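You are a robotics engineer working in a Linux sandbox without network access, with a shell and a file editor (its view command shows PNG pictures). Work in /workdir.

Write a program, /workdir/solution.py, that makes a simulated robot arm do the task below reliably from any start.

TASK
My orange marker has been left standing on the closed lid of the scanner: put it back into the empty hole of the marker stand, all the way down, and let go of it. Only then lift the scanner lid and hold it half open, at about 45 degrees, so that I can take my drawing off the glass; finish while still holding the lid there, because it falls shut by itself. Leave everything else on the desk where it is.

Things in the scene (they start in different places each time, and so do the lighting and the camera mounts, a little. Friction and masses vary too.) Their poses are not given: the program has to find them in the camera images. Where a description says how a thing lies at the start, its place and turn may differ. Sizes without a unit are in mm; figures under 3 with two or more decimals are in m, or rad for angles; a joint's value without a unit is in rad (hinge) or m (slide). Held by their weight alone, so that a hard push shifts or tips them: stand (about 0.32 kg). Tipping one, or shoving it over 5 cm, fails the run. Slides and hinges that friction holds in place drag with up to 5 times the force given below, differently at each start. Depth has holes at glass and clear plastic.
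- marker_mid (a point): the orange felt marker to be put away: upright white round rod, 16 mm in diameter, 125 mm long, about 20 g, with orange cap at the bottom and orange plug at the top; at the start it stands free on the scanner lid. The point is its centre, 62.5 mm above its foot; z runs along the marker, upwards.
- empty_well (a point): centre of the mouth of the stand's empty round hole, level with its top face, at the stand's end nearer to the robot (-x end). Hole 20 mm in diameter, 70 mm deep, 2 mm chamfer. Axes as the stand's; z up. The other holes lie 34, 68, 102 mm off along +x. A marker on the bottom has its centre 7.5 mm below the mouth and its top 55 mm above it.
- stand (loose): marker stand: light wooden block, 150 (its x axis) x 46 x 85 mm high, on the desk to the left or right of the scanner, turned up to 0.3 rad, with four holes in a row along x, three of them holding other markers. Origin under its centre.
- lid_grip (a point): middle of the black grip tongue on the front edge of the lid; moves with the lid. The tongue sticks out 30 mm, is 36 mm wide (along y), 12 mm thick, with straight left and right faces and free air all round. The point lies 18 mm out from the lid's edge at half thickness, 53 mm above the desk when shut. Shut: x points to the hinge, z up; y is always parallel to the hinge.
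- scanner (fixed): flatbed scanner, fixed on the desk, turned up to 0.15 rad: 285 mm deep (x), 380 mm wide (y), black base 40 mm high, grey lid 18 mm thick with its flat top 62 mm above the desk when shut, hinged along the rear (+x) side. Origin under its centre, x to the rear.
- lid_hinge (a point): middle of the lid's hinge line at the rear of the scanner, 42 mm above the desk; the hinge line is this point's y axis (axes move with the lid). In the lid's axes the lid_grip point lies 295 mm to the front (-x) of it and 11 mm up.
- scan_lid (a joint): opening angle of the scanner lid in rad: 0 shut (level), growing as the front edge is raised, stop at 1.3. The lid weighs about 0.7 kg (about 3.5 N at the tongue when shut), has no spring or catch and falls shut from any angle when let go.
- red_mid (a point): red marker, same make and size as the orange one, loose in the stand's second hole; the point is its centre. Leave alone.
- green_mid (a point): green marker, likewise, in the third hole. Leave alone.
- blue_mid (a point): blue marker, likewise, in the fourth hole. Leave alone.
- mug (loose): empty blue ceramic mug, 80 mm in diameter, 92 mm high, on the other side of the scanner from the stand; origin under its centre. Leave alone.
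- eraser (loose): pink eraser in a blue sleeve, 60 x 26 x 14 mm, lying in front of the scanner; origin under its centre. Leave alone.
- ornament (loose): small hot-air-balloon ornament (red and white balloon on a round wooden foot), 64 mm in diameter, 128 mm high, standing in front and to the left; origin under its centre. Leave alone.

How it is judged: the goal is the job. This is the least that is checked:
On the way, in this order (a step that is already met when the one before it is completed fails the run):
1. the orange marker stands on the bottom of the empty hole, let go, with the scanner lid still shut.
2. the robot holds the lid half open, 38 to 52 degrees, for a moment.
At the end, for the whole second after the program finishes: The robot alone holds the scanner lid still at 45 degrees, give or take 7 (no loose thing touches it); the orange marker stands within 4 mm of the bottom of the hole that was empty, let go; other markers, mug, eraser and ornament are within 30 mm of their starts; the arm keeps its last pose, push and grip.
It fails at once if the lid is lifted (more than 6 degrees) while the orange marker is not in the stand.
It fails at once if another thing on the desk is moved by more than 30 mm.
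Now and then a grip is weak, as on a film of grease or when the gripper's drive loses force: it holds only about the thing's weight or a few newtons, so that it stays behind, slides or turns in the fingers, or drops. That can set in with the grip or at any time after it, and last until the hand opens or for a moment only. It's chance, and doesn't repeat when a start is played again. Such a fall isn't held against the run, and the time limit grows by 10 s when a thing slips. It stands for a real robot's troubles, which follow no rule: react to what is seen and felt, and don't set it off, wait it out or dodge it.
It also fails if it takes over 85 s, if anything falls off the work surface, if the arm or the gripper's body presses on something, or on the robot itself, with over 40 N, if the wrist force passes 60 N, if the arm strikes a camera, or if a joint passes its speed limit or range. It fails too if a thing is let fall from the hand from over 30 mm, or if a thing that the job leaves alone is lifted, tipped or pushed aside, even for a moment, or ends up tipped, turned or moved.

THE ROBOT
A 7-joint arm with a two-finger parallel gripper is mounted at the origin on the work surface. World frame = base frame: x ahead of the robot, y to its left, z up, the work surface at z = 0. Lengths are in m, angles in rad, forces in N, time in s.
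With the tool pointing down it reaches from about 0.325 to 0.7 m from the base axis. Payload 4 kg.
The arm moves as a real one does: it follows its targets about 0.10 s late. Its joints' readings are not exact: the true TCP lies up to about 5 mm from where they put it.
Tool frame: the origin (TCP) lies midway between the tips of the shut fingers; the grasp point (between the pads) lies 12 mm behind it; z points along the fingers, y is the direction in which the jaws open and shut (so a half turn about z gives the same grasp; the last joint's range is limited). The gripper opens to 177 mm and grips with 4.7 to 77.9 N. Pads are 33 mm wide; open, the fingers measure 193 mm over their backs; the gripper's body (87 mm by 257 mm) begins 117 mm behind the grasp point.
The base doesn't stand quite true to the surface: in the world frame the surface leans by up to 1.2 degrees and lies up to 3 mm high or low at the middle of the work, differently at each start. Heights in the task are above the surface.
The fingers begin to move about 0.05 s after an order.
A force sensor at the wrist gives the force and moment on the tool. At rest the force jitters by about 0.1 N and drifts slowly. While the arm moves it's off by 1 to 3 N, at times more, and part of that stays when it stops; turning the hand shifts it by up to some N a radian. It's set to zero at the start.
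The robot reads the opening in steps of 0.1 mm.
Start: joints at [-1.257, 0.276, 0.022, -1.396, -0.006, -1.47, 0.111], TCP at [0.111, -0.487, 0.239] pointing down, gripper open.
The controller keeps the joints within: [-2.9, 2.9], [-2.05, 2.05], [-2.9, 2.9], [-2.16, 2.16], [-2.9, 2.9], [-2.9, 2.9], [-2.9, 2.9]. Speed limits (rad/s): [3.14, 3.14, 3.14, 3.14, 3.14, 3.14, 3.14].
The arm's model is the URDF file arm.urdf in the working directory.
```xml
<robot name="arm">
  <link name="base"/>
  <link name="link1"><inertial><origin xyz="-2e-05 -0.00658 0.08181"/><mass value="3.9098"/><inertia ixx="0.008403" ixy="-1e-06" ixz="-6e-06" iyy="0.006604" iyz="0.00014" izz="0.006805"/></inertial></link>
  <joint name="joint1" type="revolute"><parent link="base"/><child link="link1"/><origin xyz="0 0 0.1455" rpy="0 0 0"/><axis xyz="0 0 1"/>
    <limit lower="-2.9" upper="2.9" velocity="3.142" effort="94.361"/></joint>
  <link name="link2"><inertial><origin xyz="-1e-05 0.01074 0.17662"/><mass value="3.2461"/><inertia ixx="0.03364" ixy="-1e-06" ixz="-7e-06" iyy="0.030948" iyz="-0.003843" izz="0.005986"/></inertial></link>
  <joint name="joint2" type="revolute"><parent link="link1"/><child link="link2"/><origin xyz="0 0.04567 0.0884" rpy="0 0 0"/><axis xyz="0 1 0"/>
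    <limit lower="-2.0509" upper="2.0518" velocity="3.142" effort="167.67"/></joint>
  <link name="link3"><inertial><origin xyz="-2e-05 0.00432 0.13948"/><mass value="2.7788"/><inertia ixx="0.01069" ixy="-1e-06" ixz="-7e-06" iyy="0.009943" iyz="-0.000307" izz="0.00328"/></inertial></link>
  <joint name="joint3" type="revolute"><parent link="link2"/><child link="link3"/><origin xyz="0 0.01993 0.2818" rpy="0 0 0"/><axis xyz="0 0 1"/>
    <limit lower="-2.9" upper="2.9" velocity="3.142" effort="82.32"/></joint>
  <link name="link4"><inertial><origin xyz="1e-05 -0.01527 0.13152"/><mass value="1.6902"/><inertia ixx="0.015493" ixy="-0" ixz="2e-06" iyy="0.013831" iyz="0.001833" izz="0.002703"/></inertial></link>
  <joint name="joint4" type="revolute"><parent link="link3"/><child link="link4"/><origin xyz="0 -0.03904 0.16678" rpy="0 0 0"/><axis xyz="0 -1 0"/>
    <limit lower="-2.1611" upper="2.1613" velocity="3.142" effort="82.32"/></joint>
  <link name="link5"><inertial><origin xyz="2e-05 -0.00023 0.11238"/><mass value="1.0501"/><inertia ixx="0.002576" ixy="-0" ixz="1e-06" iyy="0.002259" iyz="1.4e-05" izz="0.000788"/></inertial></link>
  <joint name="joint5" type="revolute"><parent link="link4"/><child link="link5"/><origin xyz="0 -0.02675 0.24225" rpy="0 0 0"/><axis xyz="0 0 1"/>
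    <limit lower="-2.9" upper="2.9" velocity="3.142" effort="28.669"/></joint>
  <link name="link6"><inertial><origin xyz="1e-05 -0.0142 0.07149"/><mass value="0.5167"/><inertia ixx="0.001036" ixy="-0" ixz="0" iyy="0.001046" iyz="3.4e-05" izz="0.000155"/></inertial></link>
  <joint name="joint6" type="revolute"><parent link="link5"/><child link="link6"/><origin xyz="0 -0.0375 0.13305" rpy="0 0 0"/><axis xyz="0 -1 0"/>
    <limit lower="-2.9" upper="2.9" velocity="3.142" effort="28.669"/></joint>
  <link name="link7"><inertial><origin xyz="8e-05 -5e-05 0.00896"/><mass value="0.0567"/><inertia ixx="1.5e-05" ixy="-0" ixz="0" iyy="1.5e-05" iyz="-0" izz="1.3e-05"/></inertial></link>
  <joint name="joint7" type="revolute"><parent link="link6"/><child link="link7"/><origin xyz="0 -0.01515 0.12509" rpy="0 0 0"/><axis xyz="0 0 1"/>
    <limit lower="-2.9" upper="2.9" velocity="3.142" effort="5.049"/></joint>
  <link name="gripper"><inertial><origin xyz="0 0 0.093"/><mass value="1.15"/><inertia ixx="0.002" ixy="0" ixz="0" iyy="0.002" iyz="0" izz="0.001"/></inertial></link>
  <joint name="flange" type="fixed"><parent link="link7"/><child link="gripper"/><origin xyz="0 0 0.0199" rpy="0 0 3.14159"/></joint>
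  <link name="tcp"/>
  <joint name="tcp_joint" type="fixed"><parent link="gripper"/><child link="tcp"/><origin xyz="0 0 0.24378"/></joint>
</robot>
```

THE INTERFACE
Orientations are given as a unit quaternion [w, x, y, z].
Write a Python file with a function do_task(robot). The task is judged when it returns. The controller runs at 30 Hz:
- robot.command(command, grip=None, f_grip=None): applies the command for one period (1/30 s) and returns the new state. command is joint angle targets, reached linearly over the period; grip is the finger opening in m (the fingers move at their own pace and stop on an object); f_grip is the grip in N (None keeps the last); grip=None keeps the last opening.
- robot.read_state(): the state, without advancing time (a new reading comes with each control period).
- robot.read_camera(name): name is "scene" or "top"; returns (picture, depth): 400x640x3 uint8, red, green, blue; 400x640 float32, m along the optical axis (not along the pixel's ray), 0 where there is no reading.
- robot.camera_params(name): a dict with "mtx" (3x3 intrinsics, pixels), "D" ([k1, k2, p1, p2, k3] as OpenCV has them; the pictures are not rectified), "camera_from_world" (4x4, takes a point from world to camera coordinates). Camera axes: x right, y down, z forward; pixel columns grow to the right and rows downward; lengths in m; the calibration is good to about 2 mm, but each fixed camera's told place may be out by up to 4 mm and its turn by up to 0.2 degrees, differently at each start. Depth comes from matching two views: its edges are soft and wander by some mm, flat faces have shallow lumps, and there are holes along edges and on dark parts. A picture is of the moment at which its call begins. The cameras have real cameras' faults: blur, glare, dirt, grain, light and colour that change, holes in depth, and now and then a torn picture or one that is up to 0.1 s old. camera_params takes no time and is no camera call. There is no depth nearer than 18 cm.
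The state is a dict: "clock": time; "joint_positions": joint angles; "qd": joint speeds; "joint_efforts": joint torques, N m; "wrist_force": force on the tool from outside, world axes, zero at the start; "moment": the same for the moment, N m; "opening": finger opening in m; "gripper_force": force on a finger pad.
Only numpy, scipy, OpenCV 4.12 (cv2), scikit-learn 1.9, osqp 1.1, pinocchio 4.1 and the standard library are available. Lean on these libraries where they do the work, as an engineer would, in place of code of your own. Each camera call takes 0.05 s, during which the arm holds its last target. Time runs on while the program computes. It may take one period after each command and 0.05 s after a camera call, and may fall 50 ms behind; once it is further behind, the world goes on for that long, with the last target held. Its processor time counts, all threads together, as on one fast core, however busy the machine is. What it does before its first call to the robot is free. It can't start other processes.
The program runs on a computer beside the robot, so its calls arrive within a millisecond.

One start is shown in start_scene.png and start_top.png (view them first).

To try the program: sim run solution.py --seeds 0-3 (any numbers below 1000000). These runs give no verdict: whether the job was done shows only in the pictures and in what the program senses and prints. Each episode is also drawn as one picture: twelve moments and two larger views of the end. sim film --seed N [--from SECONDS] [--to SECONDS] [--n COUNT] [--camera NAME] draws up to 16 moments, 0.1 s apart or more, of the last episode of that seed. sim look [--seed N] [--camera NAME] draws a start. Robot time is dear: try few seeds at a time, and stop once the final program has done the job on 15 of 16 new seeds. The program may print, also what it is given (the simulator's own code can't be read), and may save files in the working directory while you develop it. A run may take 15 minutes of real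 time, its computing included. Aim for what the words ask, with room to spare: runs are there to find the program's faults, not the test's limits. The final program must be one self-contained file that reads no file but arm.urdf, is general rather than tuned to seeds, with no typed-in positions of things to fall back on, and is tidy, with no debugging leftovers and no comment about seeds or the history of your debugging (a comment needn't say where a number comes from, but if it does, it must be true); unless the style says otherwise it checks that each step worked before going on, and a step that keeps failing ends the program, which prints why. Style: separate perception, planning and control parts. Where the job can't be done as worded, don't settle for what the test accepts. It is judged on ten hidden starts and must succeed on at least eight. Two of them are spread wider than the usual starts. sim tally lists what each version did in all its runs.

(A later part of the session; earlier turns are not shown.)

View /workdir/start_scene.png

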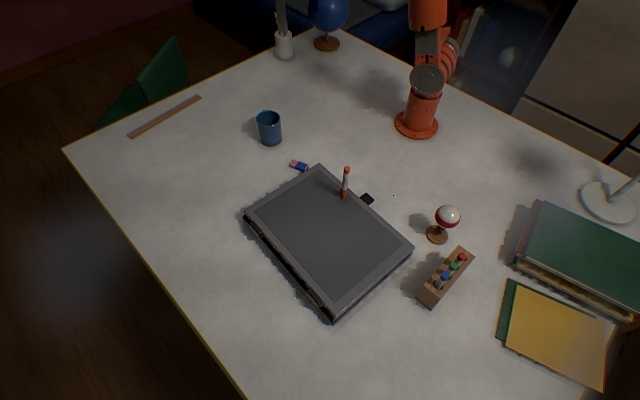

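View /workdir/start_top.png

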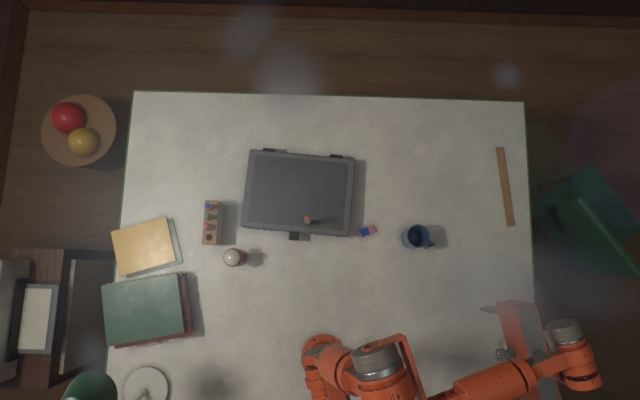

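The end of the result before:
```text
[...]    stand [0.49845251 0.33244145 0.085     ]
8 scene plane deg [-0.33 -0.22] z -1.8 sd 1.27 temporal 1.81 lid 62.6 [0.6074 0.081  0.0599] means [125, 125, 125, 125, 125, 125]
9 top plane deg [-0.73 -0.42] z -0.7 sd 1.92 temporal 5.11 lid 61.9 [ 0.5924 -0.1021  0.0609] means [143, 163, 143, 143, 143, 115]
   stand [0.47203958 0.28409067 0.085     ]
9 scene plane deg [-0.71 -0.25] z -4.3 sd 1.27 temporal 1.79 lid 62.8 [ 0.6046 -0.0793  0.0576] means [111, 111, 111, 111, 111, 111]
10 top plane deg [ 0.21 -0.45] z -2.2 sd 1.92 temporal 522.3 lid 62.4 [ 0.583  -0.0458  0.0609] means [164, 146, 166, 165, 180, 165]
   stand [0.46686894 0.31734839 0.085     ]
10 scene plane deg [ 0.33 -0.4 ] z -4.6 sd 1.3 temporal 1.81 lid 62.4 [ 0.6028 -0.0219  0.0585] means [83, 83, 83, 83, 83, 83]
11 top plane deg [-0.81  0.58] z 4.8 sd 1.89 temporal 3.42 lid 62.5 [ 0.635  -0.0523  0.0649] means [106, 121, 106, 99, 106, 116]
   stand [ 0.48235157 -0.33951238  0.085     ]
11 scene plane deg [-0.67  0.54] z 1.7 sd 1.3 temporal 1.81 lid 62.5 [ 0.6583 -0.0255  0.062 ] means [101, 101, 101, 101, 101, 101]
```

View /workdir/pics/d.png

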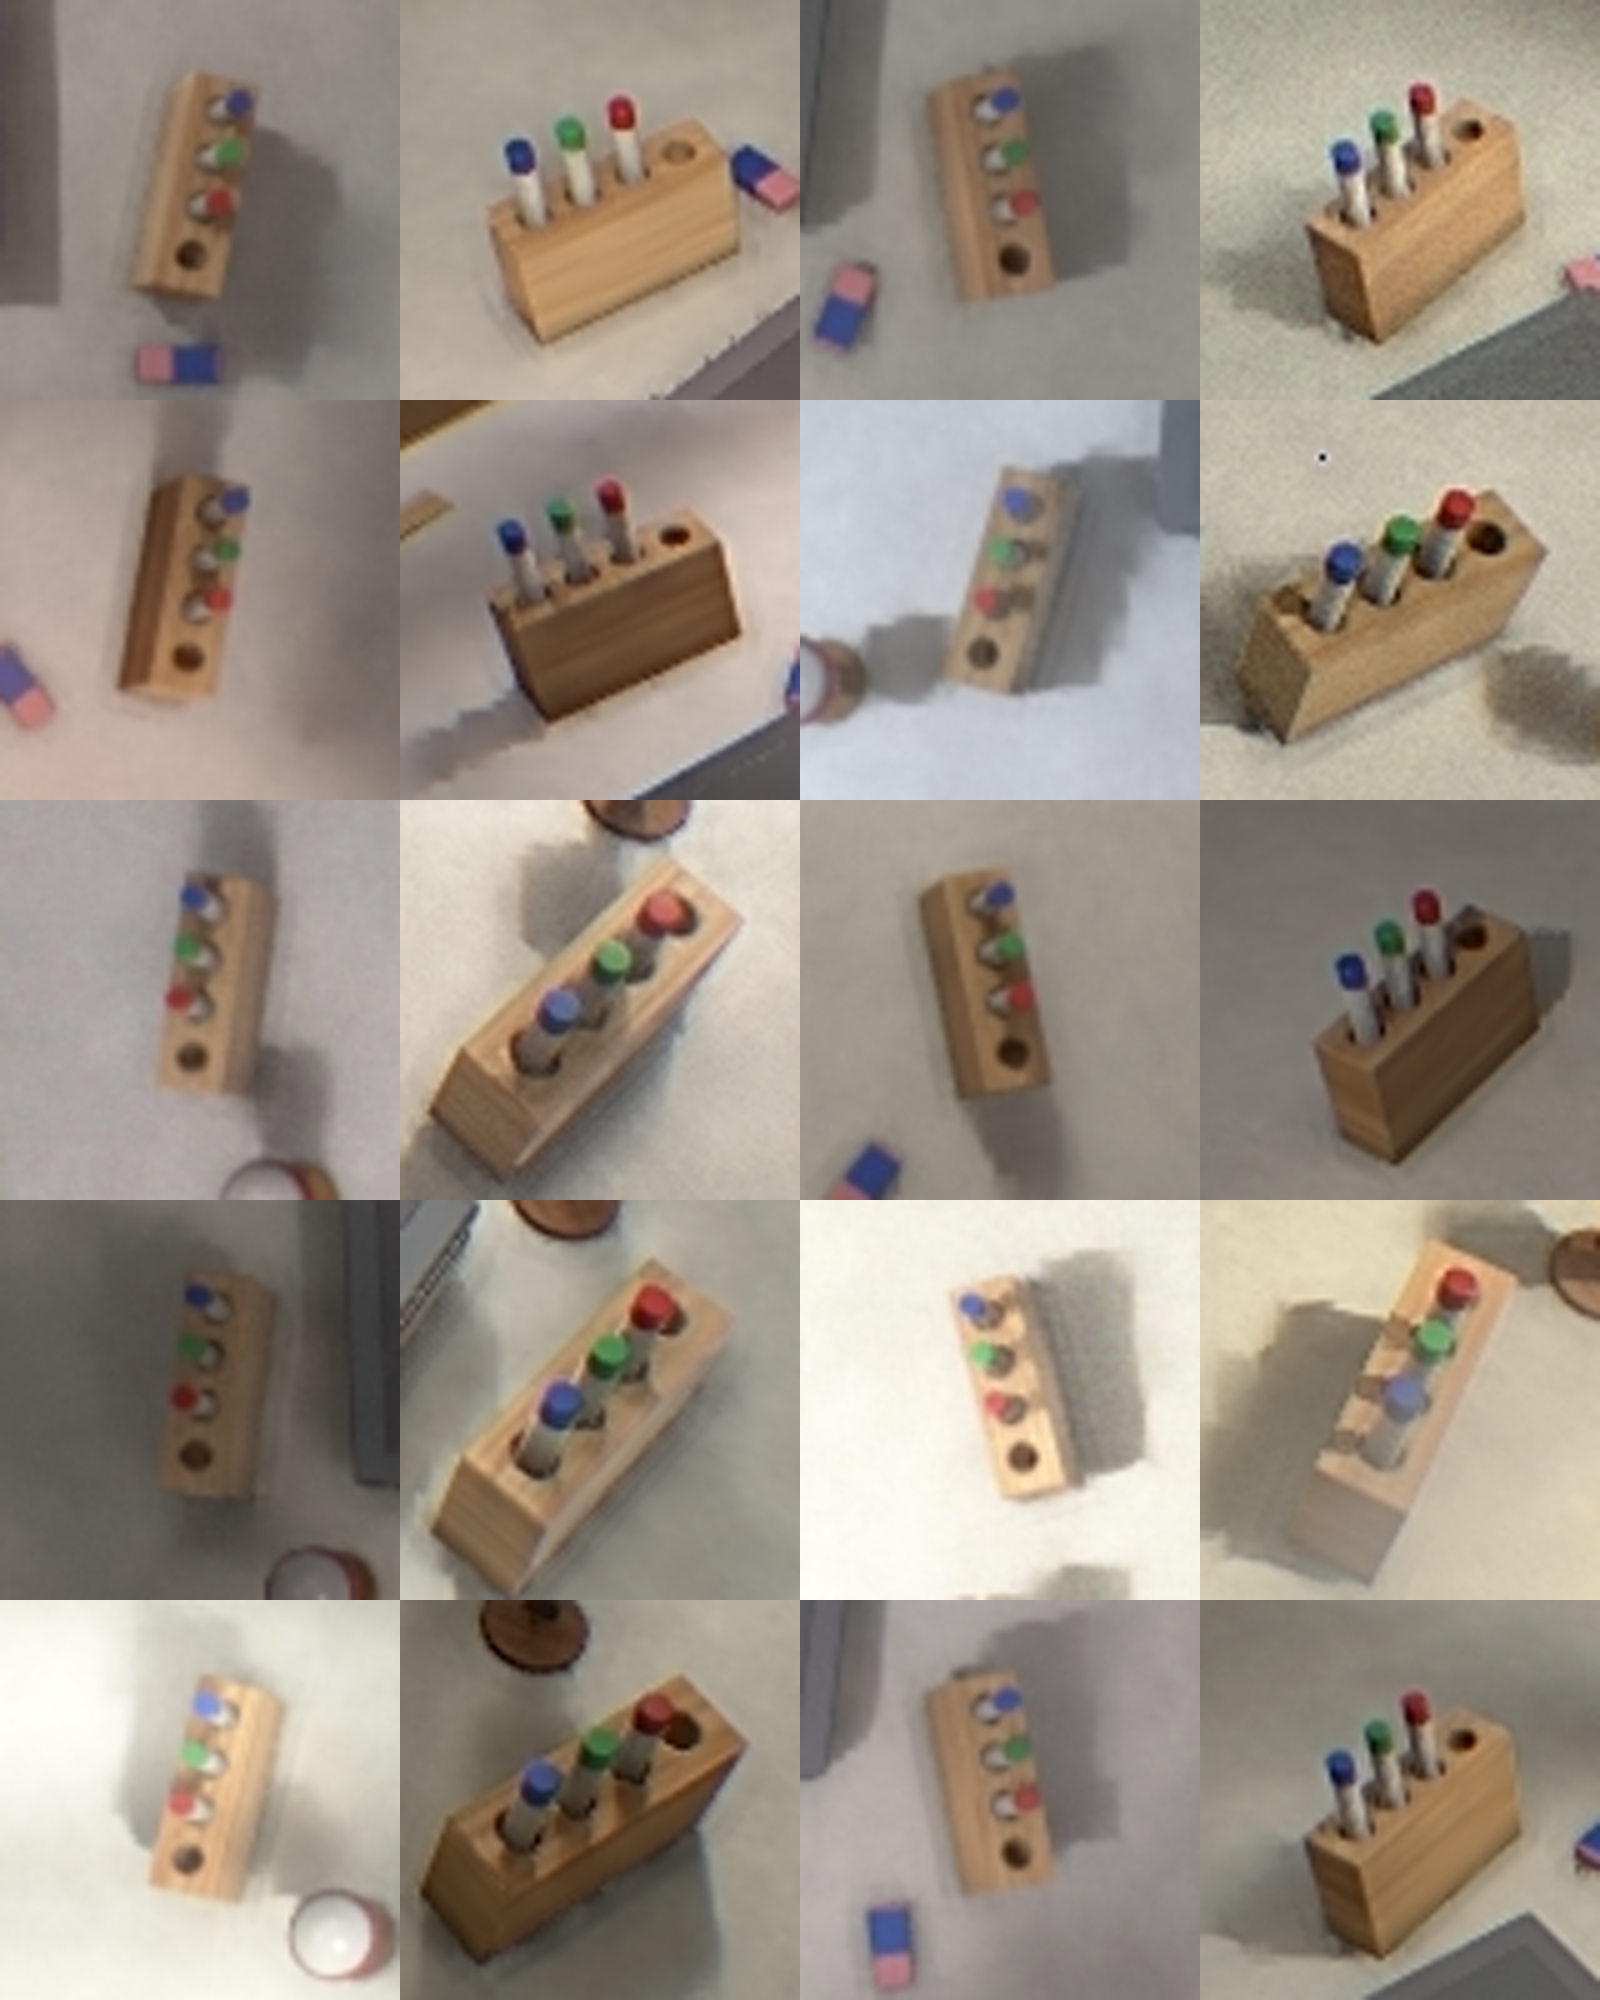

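```bash
cd /workdir; cat > v3.py <<'E'
import pickle,numpy as np,cv2
for i in (0,3,5,9,10):
  d=pickle.load(open(f'data/s{i}.pkl','rb'))
  for c in('top','scene'):
    F=d[c];g=[f[0][100:330,170:480].mean(2).astype(np.float32) for f in F]
    print(i,c,'shift',[tuple(np.round(cv2.phaseCorrelate(g[0],x)[0],2).tolist()) for x in g[1:]],'valid',[round((f[1]>0).mean(),2) for f in F],'ratio',[round(1e3*(float(np.median((f[1]/np.maximum(F[0][1],1e-3))[100:330,170:480]))-1),1) for f in F[1:]])
T=[]
for i,(u,v) in ((1,(265,230)),(2,(328,205)),(7,(322,202))):
  d=pickle.load(open(f'data/s{i}.pkl','rb'));im=np.mean([f[0] for f in d['scene']],0).astype(np.uint8)
  Z=np.array([f[1] for f in d['scene']]);z=Z.sum(0)/np.maximum((Z>0).sum(0),1)
  s=np.s_[v-30:v+30,u-20:u+20];zz=z[s];lo=zz[zz>0].min()
  h=cv2.applyColorMap(np.clip((zz-lo)/.2*255,0,255).astype(np.uint8),cv2.COLORMAP_TURBO);h[zz==0]=0
  T.append(cv2.resize(np.vstack([im[s][...,::-1],h]),None,fx=10,fy=10,interpolation=cv2.INTER_NEAREST))
  if i==2: np.set_printoptions(linewidth=200);print((z[v-20:v+20:2,u-6:u+8]*1e3).round().astype(int))
cv2.imwrite('pics/d.png',np.hstack(T))
import pinocchio as pin
m=pin.buildModelFromUrdf('arm.urdf');D=m.createData();pin.framesForwardKinematics(m,D,np.array([-1.257, 0.276, 0.022, -1.396, -0.006, -1.47, 0.111]));print(D.oMf[m.getFrameId('tcp')])
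E
python3 v3.py
```

View /workdir/pics/d.png

```text
0 top shift [(-0.02, -0.0), (-0.02, 0.01), (-0.0, 0.0), (-0.02, -0.01), (-0.01, 0.02)] valid [np.float64(0.91), np.float64(0.91), np.float64(0.91), np.float64(0.91), np.float64(0.91), np.float64(0.91)] ratio [-0.1, -0.0, -0.1, -0.0, -0.1]
0 scene shift [(0.0, -0.01), (-0.0, -0.0), (-0.01, -0.0), (-0.01, 0.0), (0.0, 0.0)] valid [np.float64(0.92), np.float64(0.92), np.float64(0.93), np.float64(0.93), np.float64(0.92), np.float64(0.92)] ratio [-0.1, -0.2, -0.2, -0.2, -0.1]
3 top shift [(-0.01, -0.01), (-0.02, -0.01), (-0.01, -0.0), (-0.01, -0.02), (-0.0, -0.01)] valid [np.float64(0.93), np.float64(0.93), np.float64(0.93), np.float64(0.93), np.float64(0.93), np.float64(0.93)] ratio [-0.0, 0.0, -0.1, -0.1, -0.0]
3 scene shift [(0.01, -0.01), (0.01, -0.0), (0.0, -0.02), (-0.04, -0.02), (-0.01, 0.01)] valid [np.float64(0.92), np.float64(0.92), np.float64(0.92), np.float64(0.92), np.float64(0.92), np.float64(0.92)] ratio [0.0, 0.1, 0.0, 0.0, 0.1]
5 top shift [(0.01, 0.0), (-0.0, 0.0), (-0.0, 0.0), (-0.0, -0.01), (0.01, -0.01)] valid [np.float64(0.92), np.float64(0.92), np.float64(0.89), np.float64(0.88), np.float64(0.9), np.float64(0.89)] ratio [-0.1, -0.4, -0.5, -0.5, -0.5]
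5 scene shift [(0.0, 0.01), (0.03, -0.0), (-0.0, -0.02), (0.01, 0.03), (0.03, 0.01)] valid [np.float64(0.91), np.float64(0.92), np.float64(0.92), np.float64(0.92), np.float64(0.91), np.float64(0.91)] ratio [-0.2, -0.2, -0.0, -0.1, -0.1]
9 top shift [(-0.01, 0.02), (-0.02, -0.01), (-0.0, 0.02), (0.03, 0.01), (-0.01, 0.0)] valid [np.float64(0.88), np.float64(0.86), np.float64(0.89), np.float64(0.89), np.float64(0.89), np.float64(0.92)] ratio [-0.4, -0.1, 0.1, 0.0, 0.6]
9 scene shift [(0.01, -0.02), (0.01, -0.02), (0.02, 0.0), (0.01, -0.01), (0.03, -0.02)] valid [np.float64(0.92), np.float64(0.92), np.float64(0.92), np.float64(0.93), np.float64(0.92), np.float64(0.92)] ratio [0.0, -0.0, 0.0, -0.0, 0.1]
10 top shift [(0.03, -0.01), (0.02, 0.0), (0.01, -0.02), (0.0, -0.02), (0.01, -0.0)] valid [np.float64(0.87), np.float64(0.89), np.float64(0.86), np.float64(0.87), np.float64(0.86), np.float64(0.87)] ratio [0.1, -0.5, -0.3, -0.7, -0.2]
10 scene shift [(-0.0, -0.01), (0.01, -0.0), (-0.0, 0.0), (-0.0, 0.0), (0.0, -0.0)] valid [np.float64(0.92), np.float64(0.92), np.float64(0.92), np.float64(0.92), np.float64(0.92), np.float64(0.92)] ratio [0.0, 0.0, -0.0, -0.1, 0.1]
[[970 971 970 972 973 970 971 971 973 973 973 974 973 972]
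 [964 965 965 965 962 959 960 959 960 963 966 967 968 970]
 [960 962 956   0   0   0 847 856   0   0 941 951 961 964]
 [955 955   0   0 809 807 807 807 812 828   0   0 953 958]
 [951 952   0   0 812 801 801 801 803 812 836   0 946 956]
 [947 947   0   0 815 806 803 803 808 813   0 933 947 953]
 [943 942   0   0 825 813 811 810 816 838 928 937 948 949]
 [941 939 929   0 831 821 817 817 824 839 909 935 943 945]
 [936 934 924   0 840 830 827 826 831 854 906 931 938 939]
 [932 931 919   0 847 839 834 833 837 857 904 928 933 934]
 [929 929 922   0 871 851 843 843 846 865 903 923 929 929]
 [925 923 919 906 877 859 851 850 854 870 901 919 925 925]
 [922 920 913 895 873 861 856 858 860 877 902 915 921 922]
 [918 913 902 885 871 864 862 862 867 878 898 910 917 917]
 [914 908 896 884 875 871 868 867 871 882 896 908 914 915]
 [909 906 898 889 880 876 875 873 879 888 900 907 912 913]
 [905 903 899 895 887 882 880 879 886 895 904 908 909 909]
 [901 901 898 897 890 887 885 886 891 897 903 903 903 904]
 [895 897 898 897 894 894 892 894 895 898 899 897 900 900]
 [891 893 891 893 893 893 893 894 895 895 895 895 895 895]]
  R =
     0.22269    -0.974889 -8.86483e-05
   -0.974889     -0.22269  0.000331363
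-0.000342783  1.26313e-05           -1
  p =  0.111208 -0.487416  0.238444
```

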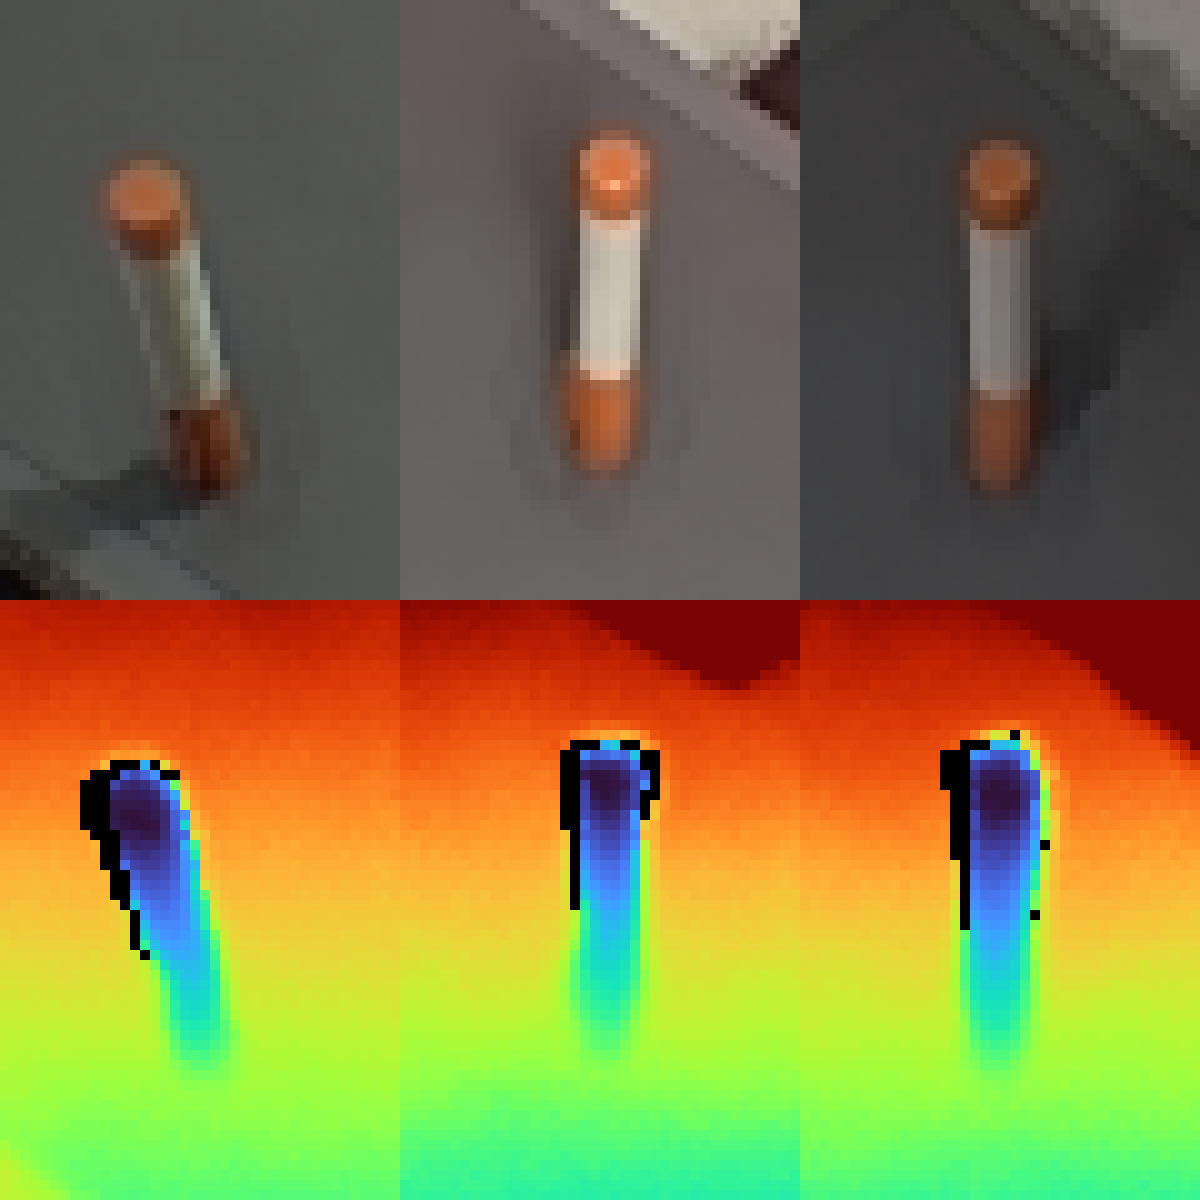

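```bash
cd /workdir; mkdir -p src; cat > src/a_head.py <<'E'
"""Put the orange marker back into its stand, then hold the scanner lid half open.

Perception  finds the desk, scanner, stand and marker in the two cameras.
Planning    turns them into tool poses and joint paths.
Control     runs the paths and the force-guided moves.
Task        puts the steps in order, checks each one and repeats it if it failed.

All positions are in the desk frame (the base frame levelled to the desk), in m.
"""
import cv2
import numpy as np
import pinocchio as pin
from scipy import ndimage, optimize
from scipy.spatial.transform import Rotation

cv2.setNumThreads(1)

DT = 1 / 30
X, Y, Z = np.eye(3)
WORK_CENTRE = np.array([0.5, 0.0, 0.0])

MARKER_LENGTH, MARKER_RADIUS = 0.125, 0.008
CAP_LENGTH, PLUG_LENGTH = 0.040, 0.012
STAND_LENGTH, STAND_WIDTH, STAND_HEIGHT = 0.150, 0.046, 0.085
HOLE_PITCH, HOLE_DEPTH, HOLE_RADIUS = 0.034, 0.070, 0.011
HOLE_X = (np.arange(4) - 1.5) * HOLE_PITCH
LID_DEPTH, LID_WIDTH, LID_TOP = 0.285, 0.380, 0.062
TONGUE_LENGTH, TONGUE_WIDTH, TONGUE_TOP = 0.030, 0.036, 0.059
HINGE_HEIGHT = 0.042
GRIP_FROM_HINGE = np.array([-0.295, 0.0, 0.011])
GRIP_FROM_EDGE = 0.018
LID_GOAL = np.radians(45)
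PAD_BEHIND_TCP = 0.012


class StepFailed(Exception):
    """A step cannot be completed; the message says why."""


def unit(v):
    return v / np.linalg.norm(v)


def turn(axis, angle):
    return pin.exp3(np.asarray(axis, float) * angle)


def turn_between(a, b):
    """The smallest rotation that takes unit vector a to unit vector b."""
    axis = np.cross(a, b)
    sine = np.linalg.norm(axis)
    return np.eye(3) if sine < 1e-9 else turn(axis / sine, np.arctan2(sine, a @ b))


def angle_between(a, b):
    return np.arccos(np.clip(a @ b, -1, 1))


def pose(rotation, position):
    matrix = np.eye(4)
    matrix[:3, :3], matrix[:3, 3] = rotation, position
    return matrix


def flat_pose(x, y, yaw):
    return pose(turn(Z, yaw), (x, y, 0))


def apply(matrix, points):
    return np.asarray(points) @ matrix[:3, :3].T + matrix[:3, 3]


def shifted(matrix, offset):
    return pose(matrix[:3, :3], matrix[:3, 3] + offset)


E
cat > src/b_perc.py <<'E'
# ------------------------------------------------------------------ perception

class Camera:
    """A fixed camera: its lens model and its pose in the desk frame."""

    def __init__(self, robot, name):
        self.robot, self.name = robot, name
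        params = robot.camera_params(name)
        self.matrix = np.array(params["mtx"], float)
        self.distortion = np.array(params["D"], float)
        self.pose = np.linalg.inv(params["camera_from_world"])
        self.depth_scale = 1.0
        pixels = np.mgrid[:400, :640][::-1].reshape(2, -1).T.astype(np.float32)
        ideal = cv2.undistortPoints(pixels[:, None], self.matrix, self.distortion)[:, 0]
        self.rays = np.c_[ideal, np.ones(len(ideal))].reshape(400, 640, 3).astype(np.float32)

    @property
    def position(self):
        return self.pose[:3, 3]

    def project(self, points):
        local = (np.asarray(points) - self.position) @ self.pose[:3, :3]
        x, y = local[..., 0] / local[..., 2], local[..., 1] / local[..., 2]
        k1, k2, p1, p2, k3 = self.distortion
        r2 = x * x + y * y
        radial = 1 + r2 * (k1 + r2 * (k2 + r2 * k3))
        distorted = np.stack([x * radial + 2 * p1 * x * y + p2 * (r2 + 2 * x * x),
                              y * radial + 2 * p2 * x * y + p1 * (r2 + 2 * y * y)], -1)
        return distorted * self.matrix.diagonal()[:2] + self.matrix[:2, 2]

    def look(self, frames):
        return View(self, [self.robot.read_camera(self.name) for _ in range(frames)])


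class View:
    """Several frames of one camera merged into one picture and one depth map."""

    def __init__(self, camera, frames):
        self.camera = camera
        pictures = [p * np.float32(100 / max(p[::8, ::8].mean(), 1)) for p, _ in frames]
        self.picture = sum(pictures)
        if len(pictures) > 2:       # without each pixel's extremes, a torn frame does no harm
            self.picture -= np.maximum.reduce(pictures) + np.minimum.reduce(pictures)
        self.picture /= len(pictures) - 2 * (len(pictures) > 2)
        readings = sum((d > 0).astype(np.float32) for _, d in frames)
        self.depth = sum(d for _, d in frames) / np.maximum(readings, 1)
        self.depth[readings < len(frames) / 3] = np.nan

    def cloud(self):
        """One point per pixel, NaN where there is no depth."""
        local = self.camera.rays * (self.depth * np.float32(self.camera.depth_scale))[..., None]
        return cv2.transform(local, self.camera.pose[:3])

    def colours(self, pixels):
        flat = pixels.reshape(-1, 2)[:, ::-1].T
        channels = [ndimage.map_coordinates(self.picture[..., c], flat, order=1, mode="nearest")
                    for c in range(3)]
        return np.stack(channels, -1).reshape(pixels.shape[:-1] + (3,))

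    def edge_strength(self, strokes):
        """Colour step across each stroke, a short 3-D polyline of shape (..., points, 3)."""
        pixels = self.camera.project(strokes)
        along = np.gradient(pixels, axis=-2)
        across = along[..., ::-1] * (1, -1) / (np.linalg.norm(along, axis=-1, keepdims=True) + 1e-9)
        near, far = (self.colours(np.stack([pixels + s * across, pixels - s * across]))
                     for s in (0.5, 1.1))
        step = (near[0] - near[1] + 0.5 * (far[0] - far[1])).mean(-2)
        return np.sqrt(np.linalg.norm(step, axis=-1) + 2)


STROKE = np.linspace(0, 1, 5)


def line_strokes(start, end, length=0.02):
    start, end = np.array(start, float), np.array(end, float)
    count = max(1, round(np.linalg.norm(end - start) / length))
    share = (np.arange(count)[:, None] + 0.1 + 0.8 * STROKE) / count
    return start + share[..., None] * (end - start)


def arc_strokes(centre, u, v, radius, first, last, count):
    angle = first + (last - first) * (np.arange(count)[:, None] + STROKE)[..., None] / count
    return centre + radius * (np.cos(angle) * u + np.sin(angle) * v)


def best_fit(score, start, steps, candidates=()):
    """Maximises score near start, trying the candidate offsets first."""
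    start, steps = np.array(start, float), np.array(steps, float)
    start = max([start] + [start + c for c in candidates], key=score)
    simplex = np.vstack([np.zeros(len(start)), np.eye(len(start))])
    result = optimize.minimize(lambda k: -score(start + k * steps), simplex[0], method="Nelder-Mead",
                               options=dict(initial_simplex=simplex, xatol=0.04, fatol=1, maxfev=200))
    return start + result.x * steps


def grid(*axes):
    return np.stack(np.meshgrid(*axes, indexing="ij"), -1).reshape(-1, len(axes))


def in_workspace(cloud):
    return (cloud[..., 0] > 0.2) & (cloud[..., 0] < 0.9) & (np.abs(cloud[..., 1]) < 0.6)


def blobs(mask, least):
    """Masks of the connected parts with at least that many pixels."""
    count, labels, stats, _ = cv2.connectedComponentsWithStats(mask.astype(np.uint8))
    return [labels == k for k in range(1, count) if stats[k, cv2.CC_STAT_AREA] >= least]


def bounding_box(points):
    """Centre, yaw and size of the enclosing rectangle, its x side the one nearer to the desk's x."""
    centre, size, degrees = cv2.minAreaRect(points[:, :2].astype(np.float32))
    quarters = round(degrees / 90)
    return np.array([*centre, np.radians(degrees - 90 * quarters)]), size[::-1] if quarters % 2 else size


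def fit_desk(view):
    """Normal of the desk and its height at the middle of the work, as this camera sees them."""
    cloud = view.cloud()[::2, ::2]
    points = cloud[in_workspace(cloud) & (np.abs(cloud[..., 2]) < 0.035)] - WORK_CENTRE
    if len(points) < 1000:
        raise StepFailed(f"the {view.camera.name} camera does not see the desk")
    terms = np.c_[points[:, :2], np.ones(len(points))]
    near = np.ones(len(points), bool)
    for tolerance in (0.012, 0.006, 0.004, 0.004):
        plane = np.linalg.lstsq(terms[near], points[near, 2], rcond=None)[0]
        near = np.abs(terms @ plane - points[:, 2]) < tolerance
    return unit(np.array([-plane[0], -plane[1], 1])), plane[2]


def level_cameras(views):
    """Moves the cameras' poses into the desk frame and returns that frame's pose in the world."""
    normals = []
    for view in views:
        camera = view.camera
        normal, height = fit_desk(view)
        # The desk's apparent height is mostly an error of the depth's scale.
        camera.depth_scale = 1 + 0.65 * height / camera.position[2]
        normal, height = fit_desk(view)
        levelling = turn_between(normal, Z)
        camera.pose = pose(levelling, WORK_CENTRE - levelling @ (WORK_CENTRE + height * Z)) @ camera.pose
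        normals.append(normal)
    lean = turn_between(Z, unit(sum(normals)))
    return pose(lean, WORK_CENTRE - lean @ WORK_CENTRE)


def lid_outline(eye):
    """Edges of the shut lid and its tongue that show against the desk from eye (scanner frame)."""
    x, y = LID_DEPTH / 2, LID_WIDTH / 2
    tip, side = -x - TONGUE_LENGTH, TONGUE_WIDTH / 2
    strokes = [line_strokes((-x, s * 0.03, LID_TOP), (-x, s * (y - 0.01), LID_TOP)) for s in (-1, 1)]
    for s in (-1, 1):
        # A side that faces the eye shows against the desk at the scanner's foot.
        height = 0 if s * eye[1] > y + 0.05 else LID_TOP
        strokes.append(line_strokes((0.01 - x, s * y, height), (x - 0.01, s * y, height)))
        strokes.append(line_strokes((tip, s * side, TONGUE_TOP), (-x, s * side, TONGUE_TOP), 0.01))
    strokes.append(line_strokes((tip, -side, TONGUE_TOP), (tip, side, TONGUE_TOP), 0.01))
    return np.concatenate(strokes)


def find_scanner(view, guess=None):
    """The scanner's x, y and yaw."""
    if guess is None:
        cloud = view.cloud()
        mask = (in_workspace(cloud) & (np.abs(cloud[..., 2] - LID_TOP) < 0.02)).astype(np.uint8)
        mask = cv2.morphologyEx(mask, cv2.MORPH_CLOSE, np.ones((3, 3)))
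        mask = cv2.morphologyEx(mask, cv2.MORPH_OPEN, np.ones((17, 17)))
        for blob in blobs(mask, 3000):
            box, size = bounding_box(cloud[blob & np.isfinite(view.depth)])
            if np.abs(np.subtract(size, (LID_DEPTH, LID_WIDTH))).max() < 0.04:
                guess = box
    if guess is None:
        raise StepFailed("the scanner was not found")
    outline = lid_outline(apply(np.linalg.inv(flat_pose(*guess)), view.camera.position))

    def score(p):
        return view.edge_strength(apply(flat_pose(*p), outline)).sum()

    offsets = np.linspace(-0.012, 0.012, 7)
    return best_fit(score, guess, (0.002, 0.002, 0.01), grid(offsets, offsets, [0]))


def stand_outline(eye):
    """Edges of the stand that can be seen from eye (stand frame)."""
    x, y, z = STAND_LENGTH / 2, STAND_WIDTH / 2, STAND_HEIGHT
    corners = np.array([(-x, -y, 0), (x, -y, 0), (x, y, 0), (-x, y, 0)])
    facing = [-eye[1] > y, eye[0] > x, eye[1] > y, -eye[0] > x]
    strokes = []
    for k in range(4):
        a, b = corners[k], corners[(k + 1) % 4]
        strokes.append(line_strokes(a + z * Z, b + z * Z, 0.012))
        if facing[k]:
            strokes.append(line_strokes(a, b))
        if facing[k] or facing[k - 1]:
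            strokes.append(line_strokes(a, a + z * Z))
    strokes += [arc_strokes(np.array([HOLE_X[0], 0, z]), X, Y, HOLE_RADIUS, 0, 2 * np.pi, 8)] * 2
    strokes = np.concatenate(strokes)

    # Strokes behind the three standing markers are left out.
    middle = strokes[:, 2]
    sight = eye - middle
    rise = np.linspace(z, z - HOLE_DEPTH + MARKER_LENGTH, 15)[:, None] - middle[:, 2]
    track = middle[:, :2] + (rise / sight[:, 2])[..., None] * sight[:, :2]
    gaps = [np.linalg.norm(track - (hole, 0), axis=-1).min(0) for hole in HOLE_X[1:]]
    return strokes[np.min(gaps, 0) > MARKER_RADIUS + 0.004]


def find_stand(view, guess=None):
    """The stand's x, y and yaw."""
    if guess is None:
        cloud = view.cloud()
        raised = in_workspace(cloud) & (cloud[..., 2] > STAND_HEIGHT - 0.012) & (cloud[..., 2] < 0.16)
        mask = cv2.morphologyEx(raised.astype(np.uint8), cv2.MORPH_CLOSE, np.ones((3, 3)))
        misfit = 0.05
        for blob in blobs(mask, 150):
            box, size = bounding_box(cloud[blob & raised])
            error = np.abs(np.subtract(size, (STAND_LENGTH, STAND_WIDTH))).sum()
            if error < misfit:
                guess, misfit = box, error
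    if guess is None:
        raise StepFailed("the marker stand was not found")
    outline = stand_outline(apply(np.linalg.inv(flat_pose(*guess)), view.camera.position))

    def score(p):
        return view.edge_strength(apply(flat_pose(*p), outline)).sum()

    offsets = np.linspace(-0.006, 0.006, 5)
    return best_fit(score, guess, (0.002, 0.002, 0.02), grid(offsets, offsets, (-0.04, 0, 0.04)))


def marker_outline(foot, axis, eye, length=MARKER_LENGTH):
    """Edges of the first length of a marker as seen from eye."""
    side = unit(np.cross(axis, eye - foot))
    front = np.cross(side, axis)
    strokes = []
    for s in (-1, 1):
        edge = foot + s * MARKER_RADIUS * side
        strokes.append(line_strokes(edge, edge + CAP_LENGTH * axis, 0.01))
        strokes.append(line_strokes(edge + CAP_LENGTH * axis, edge + length * axis, 0.015))
    rings = [(0, 1), (CAP_LENGTH, 1)]
    if length == MARKER_LENGTH:
        rings += [(length - PLUG_LENGTH, 1), (length, -1)]
    for height, way in rings:
        strokes.append(arc_strokes(foot + height * axis, way * front, side, MARKER_RADIUS, -1.1, 1.1, 3))
    return np.concatenate(strokes)


E
cat > t1.py <<'E'
exec(open('src/a_head.py').read()+open('src/b_perc.py').read())
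import pickle,time,sys
np.set_printoptions(precision=1,suppress=True,linewidth=200)
class R:
    def __init__(s,d):s.d=d;s.k=0
    def camera_params(s,n):return s.d[n+'_p']
    def read_camera(s,n):s.k+=1;return s.d[n][s.k%6]
def draw(v,strokes,half=40,f=5):
    u=v.camera.project(strokes);c=u.reshape(-1,2).mean(0).astype(int)
    im=np.clip(cv2.getRectSubPix(np.clip(v.picture*1.3,0,255).astype(np.uint8),(2*half+1,)*2,tuple(map(float,c))),0,255)[...,::-1]
    im=cv2.resize(im,None,fx=f,fy=f,interpolation=cv2.INTER_CUBIC)
    for s in u:
        for p in s[::2]: cv2.circle(im,tuple(np.round((p-c+half+.5)*f-.5).astype(int).tolist()),0,(0,255,0),-1)
    return cv2.resize(im,(400,400)) if im.shape[0]!=405 else im[:400,:400]
if __name__=='__main__':
  T=[]
  for i in range(12):
    r=R(pickle.load(open(f'data/s{i}.pkl','rb')));t=time.time()
    top,sc=Camera(r,'top').look(6),Camera(r,'scene').look(6);t1=time.time()
    level_cameras([top,sc]);a=find_scanner(top);b=find_scanner(sc,a);m=(a+b)/2
    for v,p in((top,a),(sc,b)): v.camera.pose=flat_pose(*m)@np.linalg.inv(flat_pose(*p))@v.camera.pose
    s1=find_stand(top);s2=find_stand(sc,s1);t2=time.time()
    h=[apply(flat_pose(*s),[HOLE_X[0],0,0])[:2]*1e3 for s in(s1,s2)]
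    cl=sc.cloud();L=apply(np.linalg.inv(flat_pose(*m)),cl)
    k=(abs(L[...,0])<.15)&(abs(L[...,1])<.2)&(L[...,2]>.1)&(L[...,2]<.2);g=np.median(cl[k],0)[:2]
    def mo(p):
        global CAP_LENGTH,PLUG_LENGTH
        if len(p)>2: CAP_LENGTH,PLUG_LENGTH=p[2:]
        return marker_outline(np.r_[p[:2],LID_TOP],Z,sc.camera.position)
    o=np.linspace(-.009,.009,7)
    mk=best_fit(lambda p:sc.edge_strength(mo(p)).mean(),np.r_[g,.04,.012],[.002]*4,grid(o,o,[0],[0]))
    print(i,'lid',m*1e3,(b-a)*1e3,'hole',h[0],h[1]-h[0],'dyaw',((s2-s1)[2]*1e3).round(),'marker',mk*1e3,(mk[:2]-g)*1e3,round(t1-t,2),round(t2-t1,2))
    row=[]
    for v,s in((top,s1),(sc,s2)):
        P=flat_pose(*s);row.append(draw(v,apply(P,stand_outline(apply(np.linalg.inv(P),v.camera.position)))))
    P=flat_pose(*m)
    for v in(top,sc): row.append(draw(v,apply(P,lid_outline(apply(np.linalg.inv(P),v.camera.position))),100,2))
    row.append(draw(sc,mo(mk),25,8));T.append(np.hstack(row))
  cv2.imwrite('pics/d.png',np.vstack([T[k] for k in(0,2,6,9,10)]))
E
OMP_NUM_THREADS=1 python3 t1.py
```

View /workdir/pics/d.png

```text
0 lid [ 612.     7.8 -123.5] [2.6 8.1 1.2] hole [ 431.5 -292.5] [-6.6 -1.1] dyaw -2.0 marker [ 531.7 -120.5   41.3   16.5] [-3.8 -4.1] 0.09 0.14
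1 lid [618.1   2.2 134.5] [13.4 -4.7 -0.8] hole [ 441.5 -410.5] [-6.4 -4.8] dyaw 2.0 marker [703.2  24.4  42.5  15.3] [-3.1 -3.4] 0.09 0.14
2 lid [591.5  30.9  25.8] [2.5 7.8 0.3] hole [ 446.4 -286. ] [ 0.5 -2.2] dyaw -1.0 marker [564.2  65.   42.5  14.2] [-2.8 -1.3] 0.08 0.14
3 lid [ 590.    -5.6 -150.5] [-4.5 -3.7 -8.2] hole [ 404.2 -311. ] [-3.5 -3.6] dyaw 1.0 marker [559.8 170.4  41.7  13.6] [-5.9 -1.7] 0.07 0.14
4 lid [ 614.2  -75.9 -125.9] [ 3.2 -4.6 -3.7] hole [ 436.6 -411.2] [-5.6 -3.5] dyaw -1.0 marker [577.8  12.3  42.8  14.7] [-3.  -2.3] 0.08 0.14
5 lid [580.6 -79.5 -65.3] [ 8.7 -0.3  2.2] hole [369.4 231.2] [-7.  -2.2] dyaw 6.0 marker [595.1  15.9  42.9  13.8] [-3.6 -2.9] 0.07 0.13
6 lid [610.4  -7.5 -33.9] [ 9.2  2.3 -3.9] hole [467.5 363.2] [-8.  -1.7] dyaw 3.0 marker [508.8 130.3  42.5  13.5] [-5.4 -2.5] 0.07 0.14
7 lid [602.2  71.9 -82.6] [-7.2  5.7 -5. ] hole [ 429.5 -329.9] [ 2.6 -3.5] dyaw 5.0 marker [566.7  45.2  42.4  14.4] [-4.2 -3.1] 0.06 0.14
8 lid [588.7  57.8  88.3] [ 9.3  4.4 -4.1] hole [450.2 337.9] [-6.2 -3.7] dyaw 20.0 marker [564.3  84.7  35.   13.7] [-3.3 -3.9] 0.07 0.14
9 lid [ 593.5 -104.7   78.6] [-0.3 -1.3 -6.9] hole [419.  270.3] [-8.9  1.1] dyaw 5.0 marker [535.1 -84.6  42.5  14.5] [-1.4 -3. ] 0.07 0.14
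10 lid [ 589.   -42.6 -136.3] [10.8  2.9  0.2] hole [417.8 327.9] [-5.5 -3. ] dyaw 1.0 marker [483.  -31.6  42.5  13.8] [-1.5 -0.6] 0.07 0.13
11 lid [ 641.7  -45.8 -107.7] [ 8.3  4.5 -3.9] hole [ 432.1 -345.7] [-6.8 -3.7] dyaw -3.0 marker [630.   50.   42.4  14.7] [-2.8 -2.5] 0.06 0.14
```

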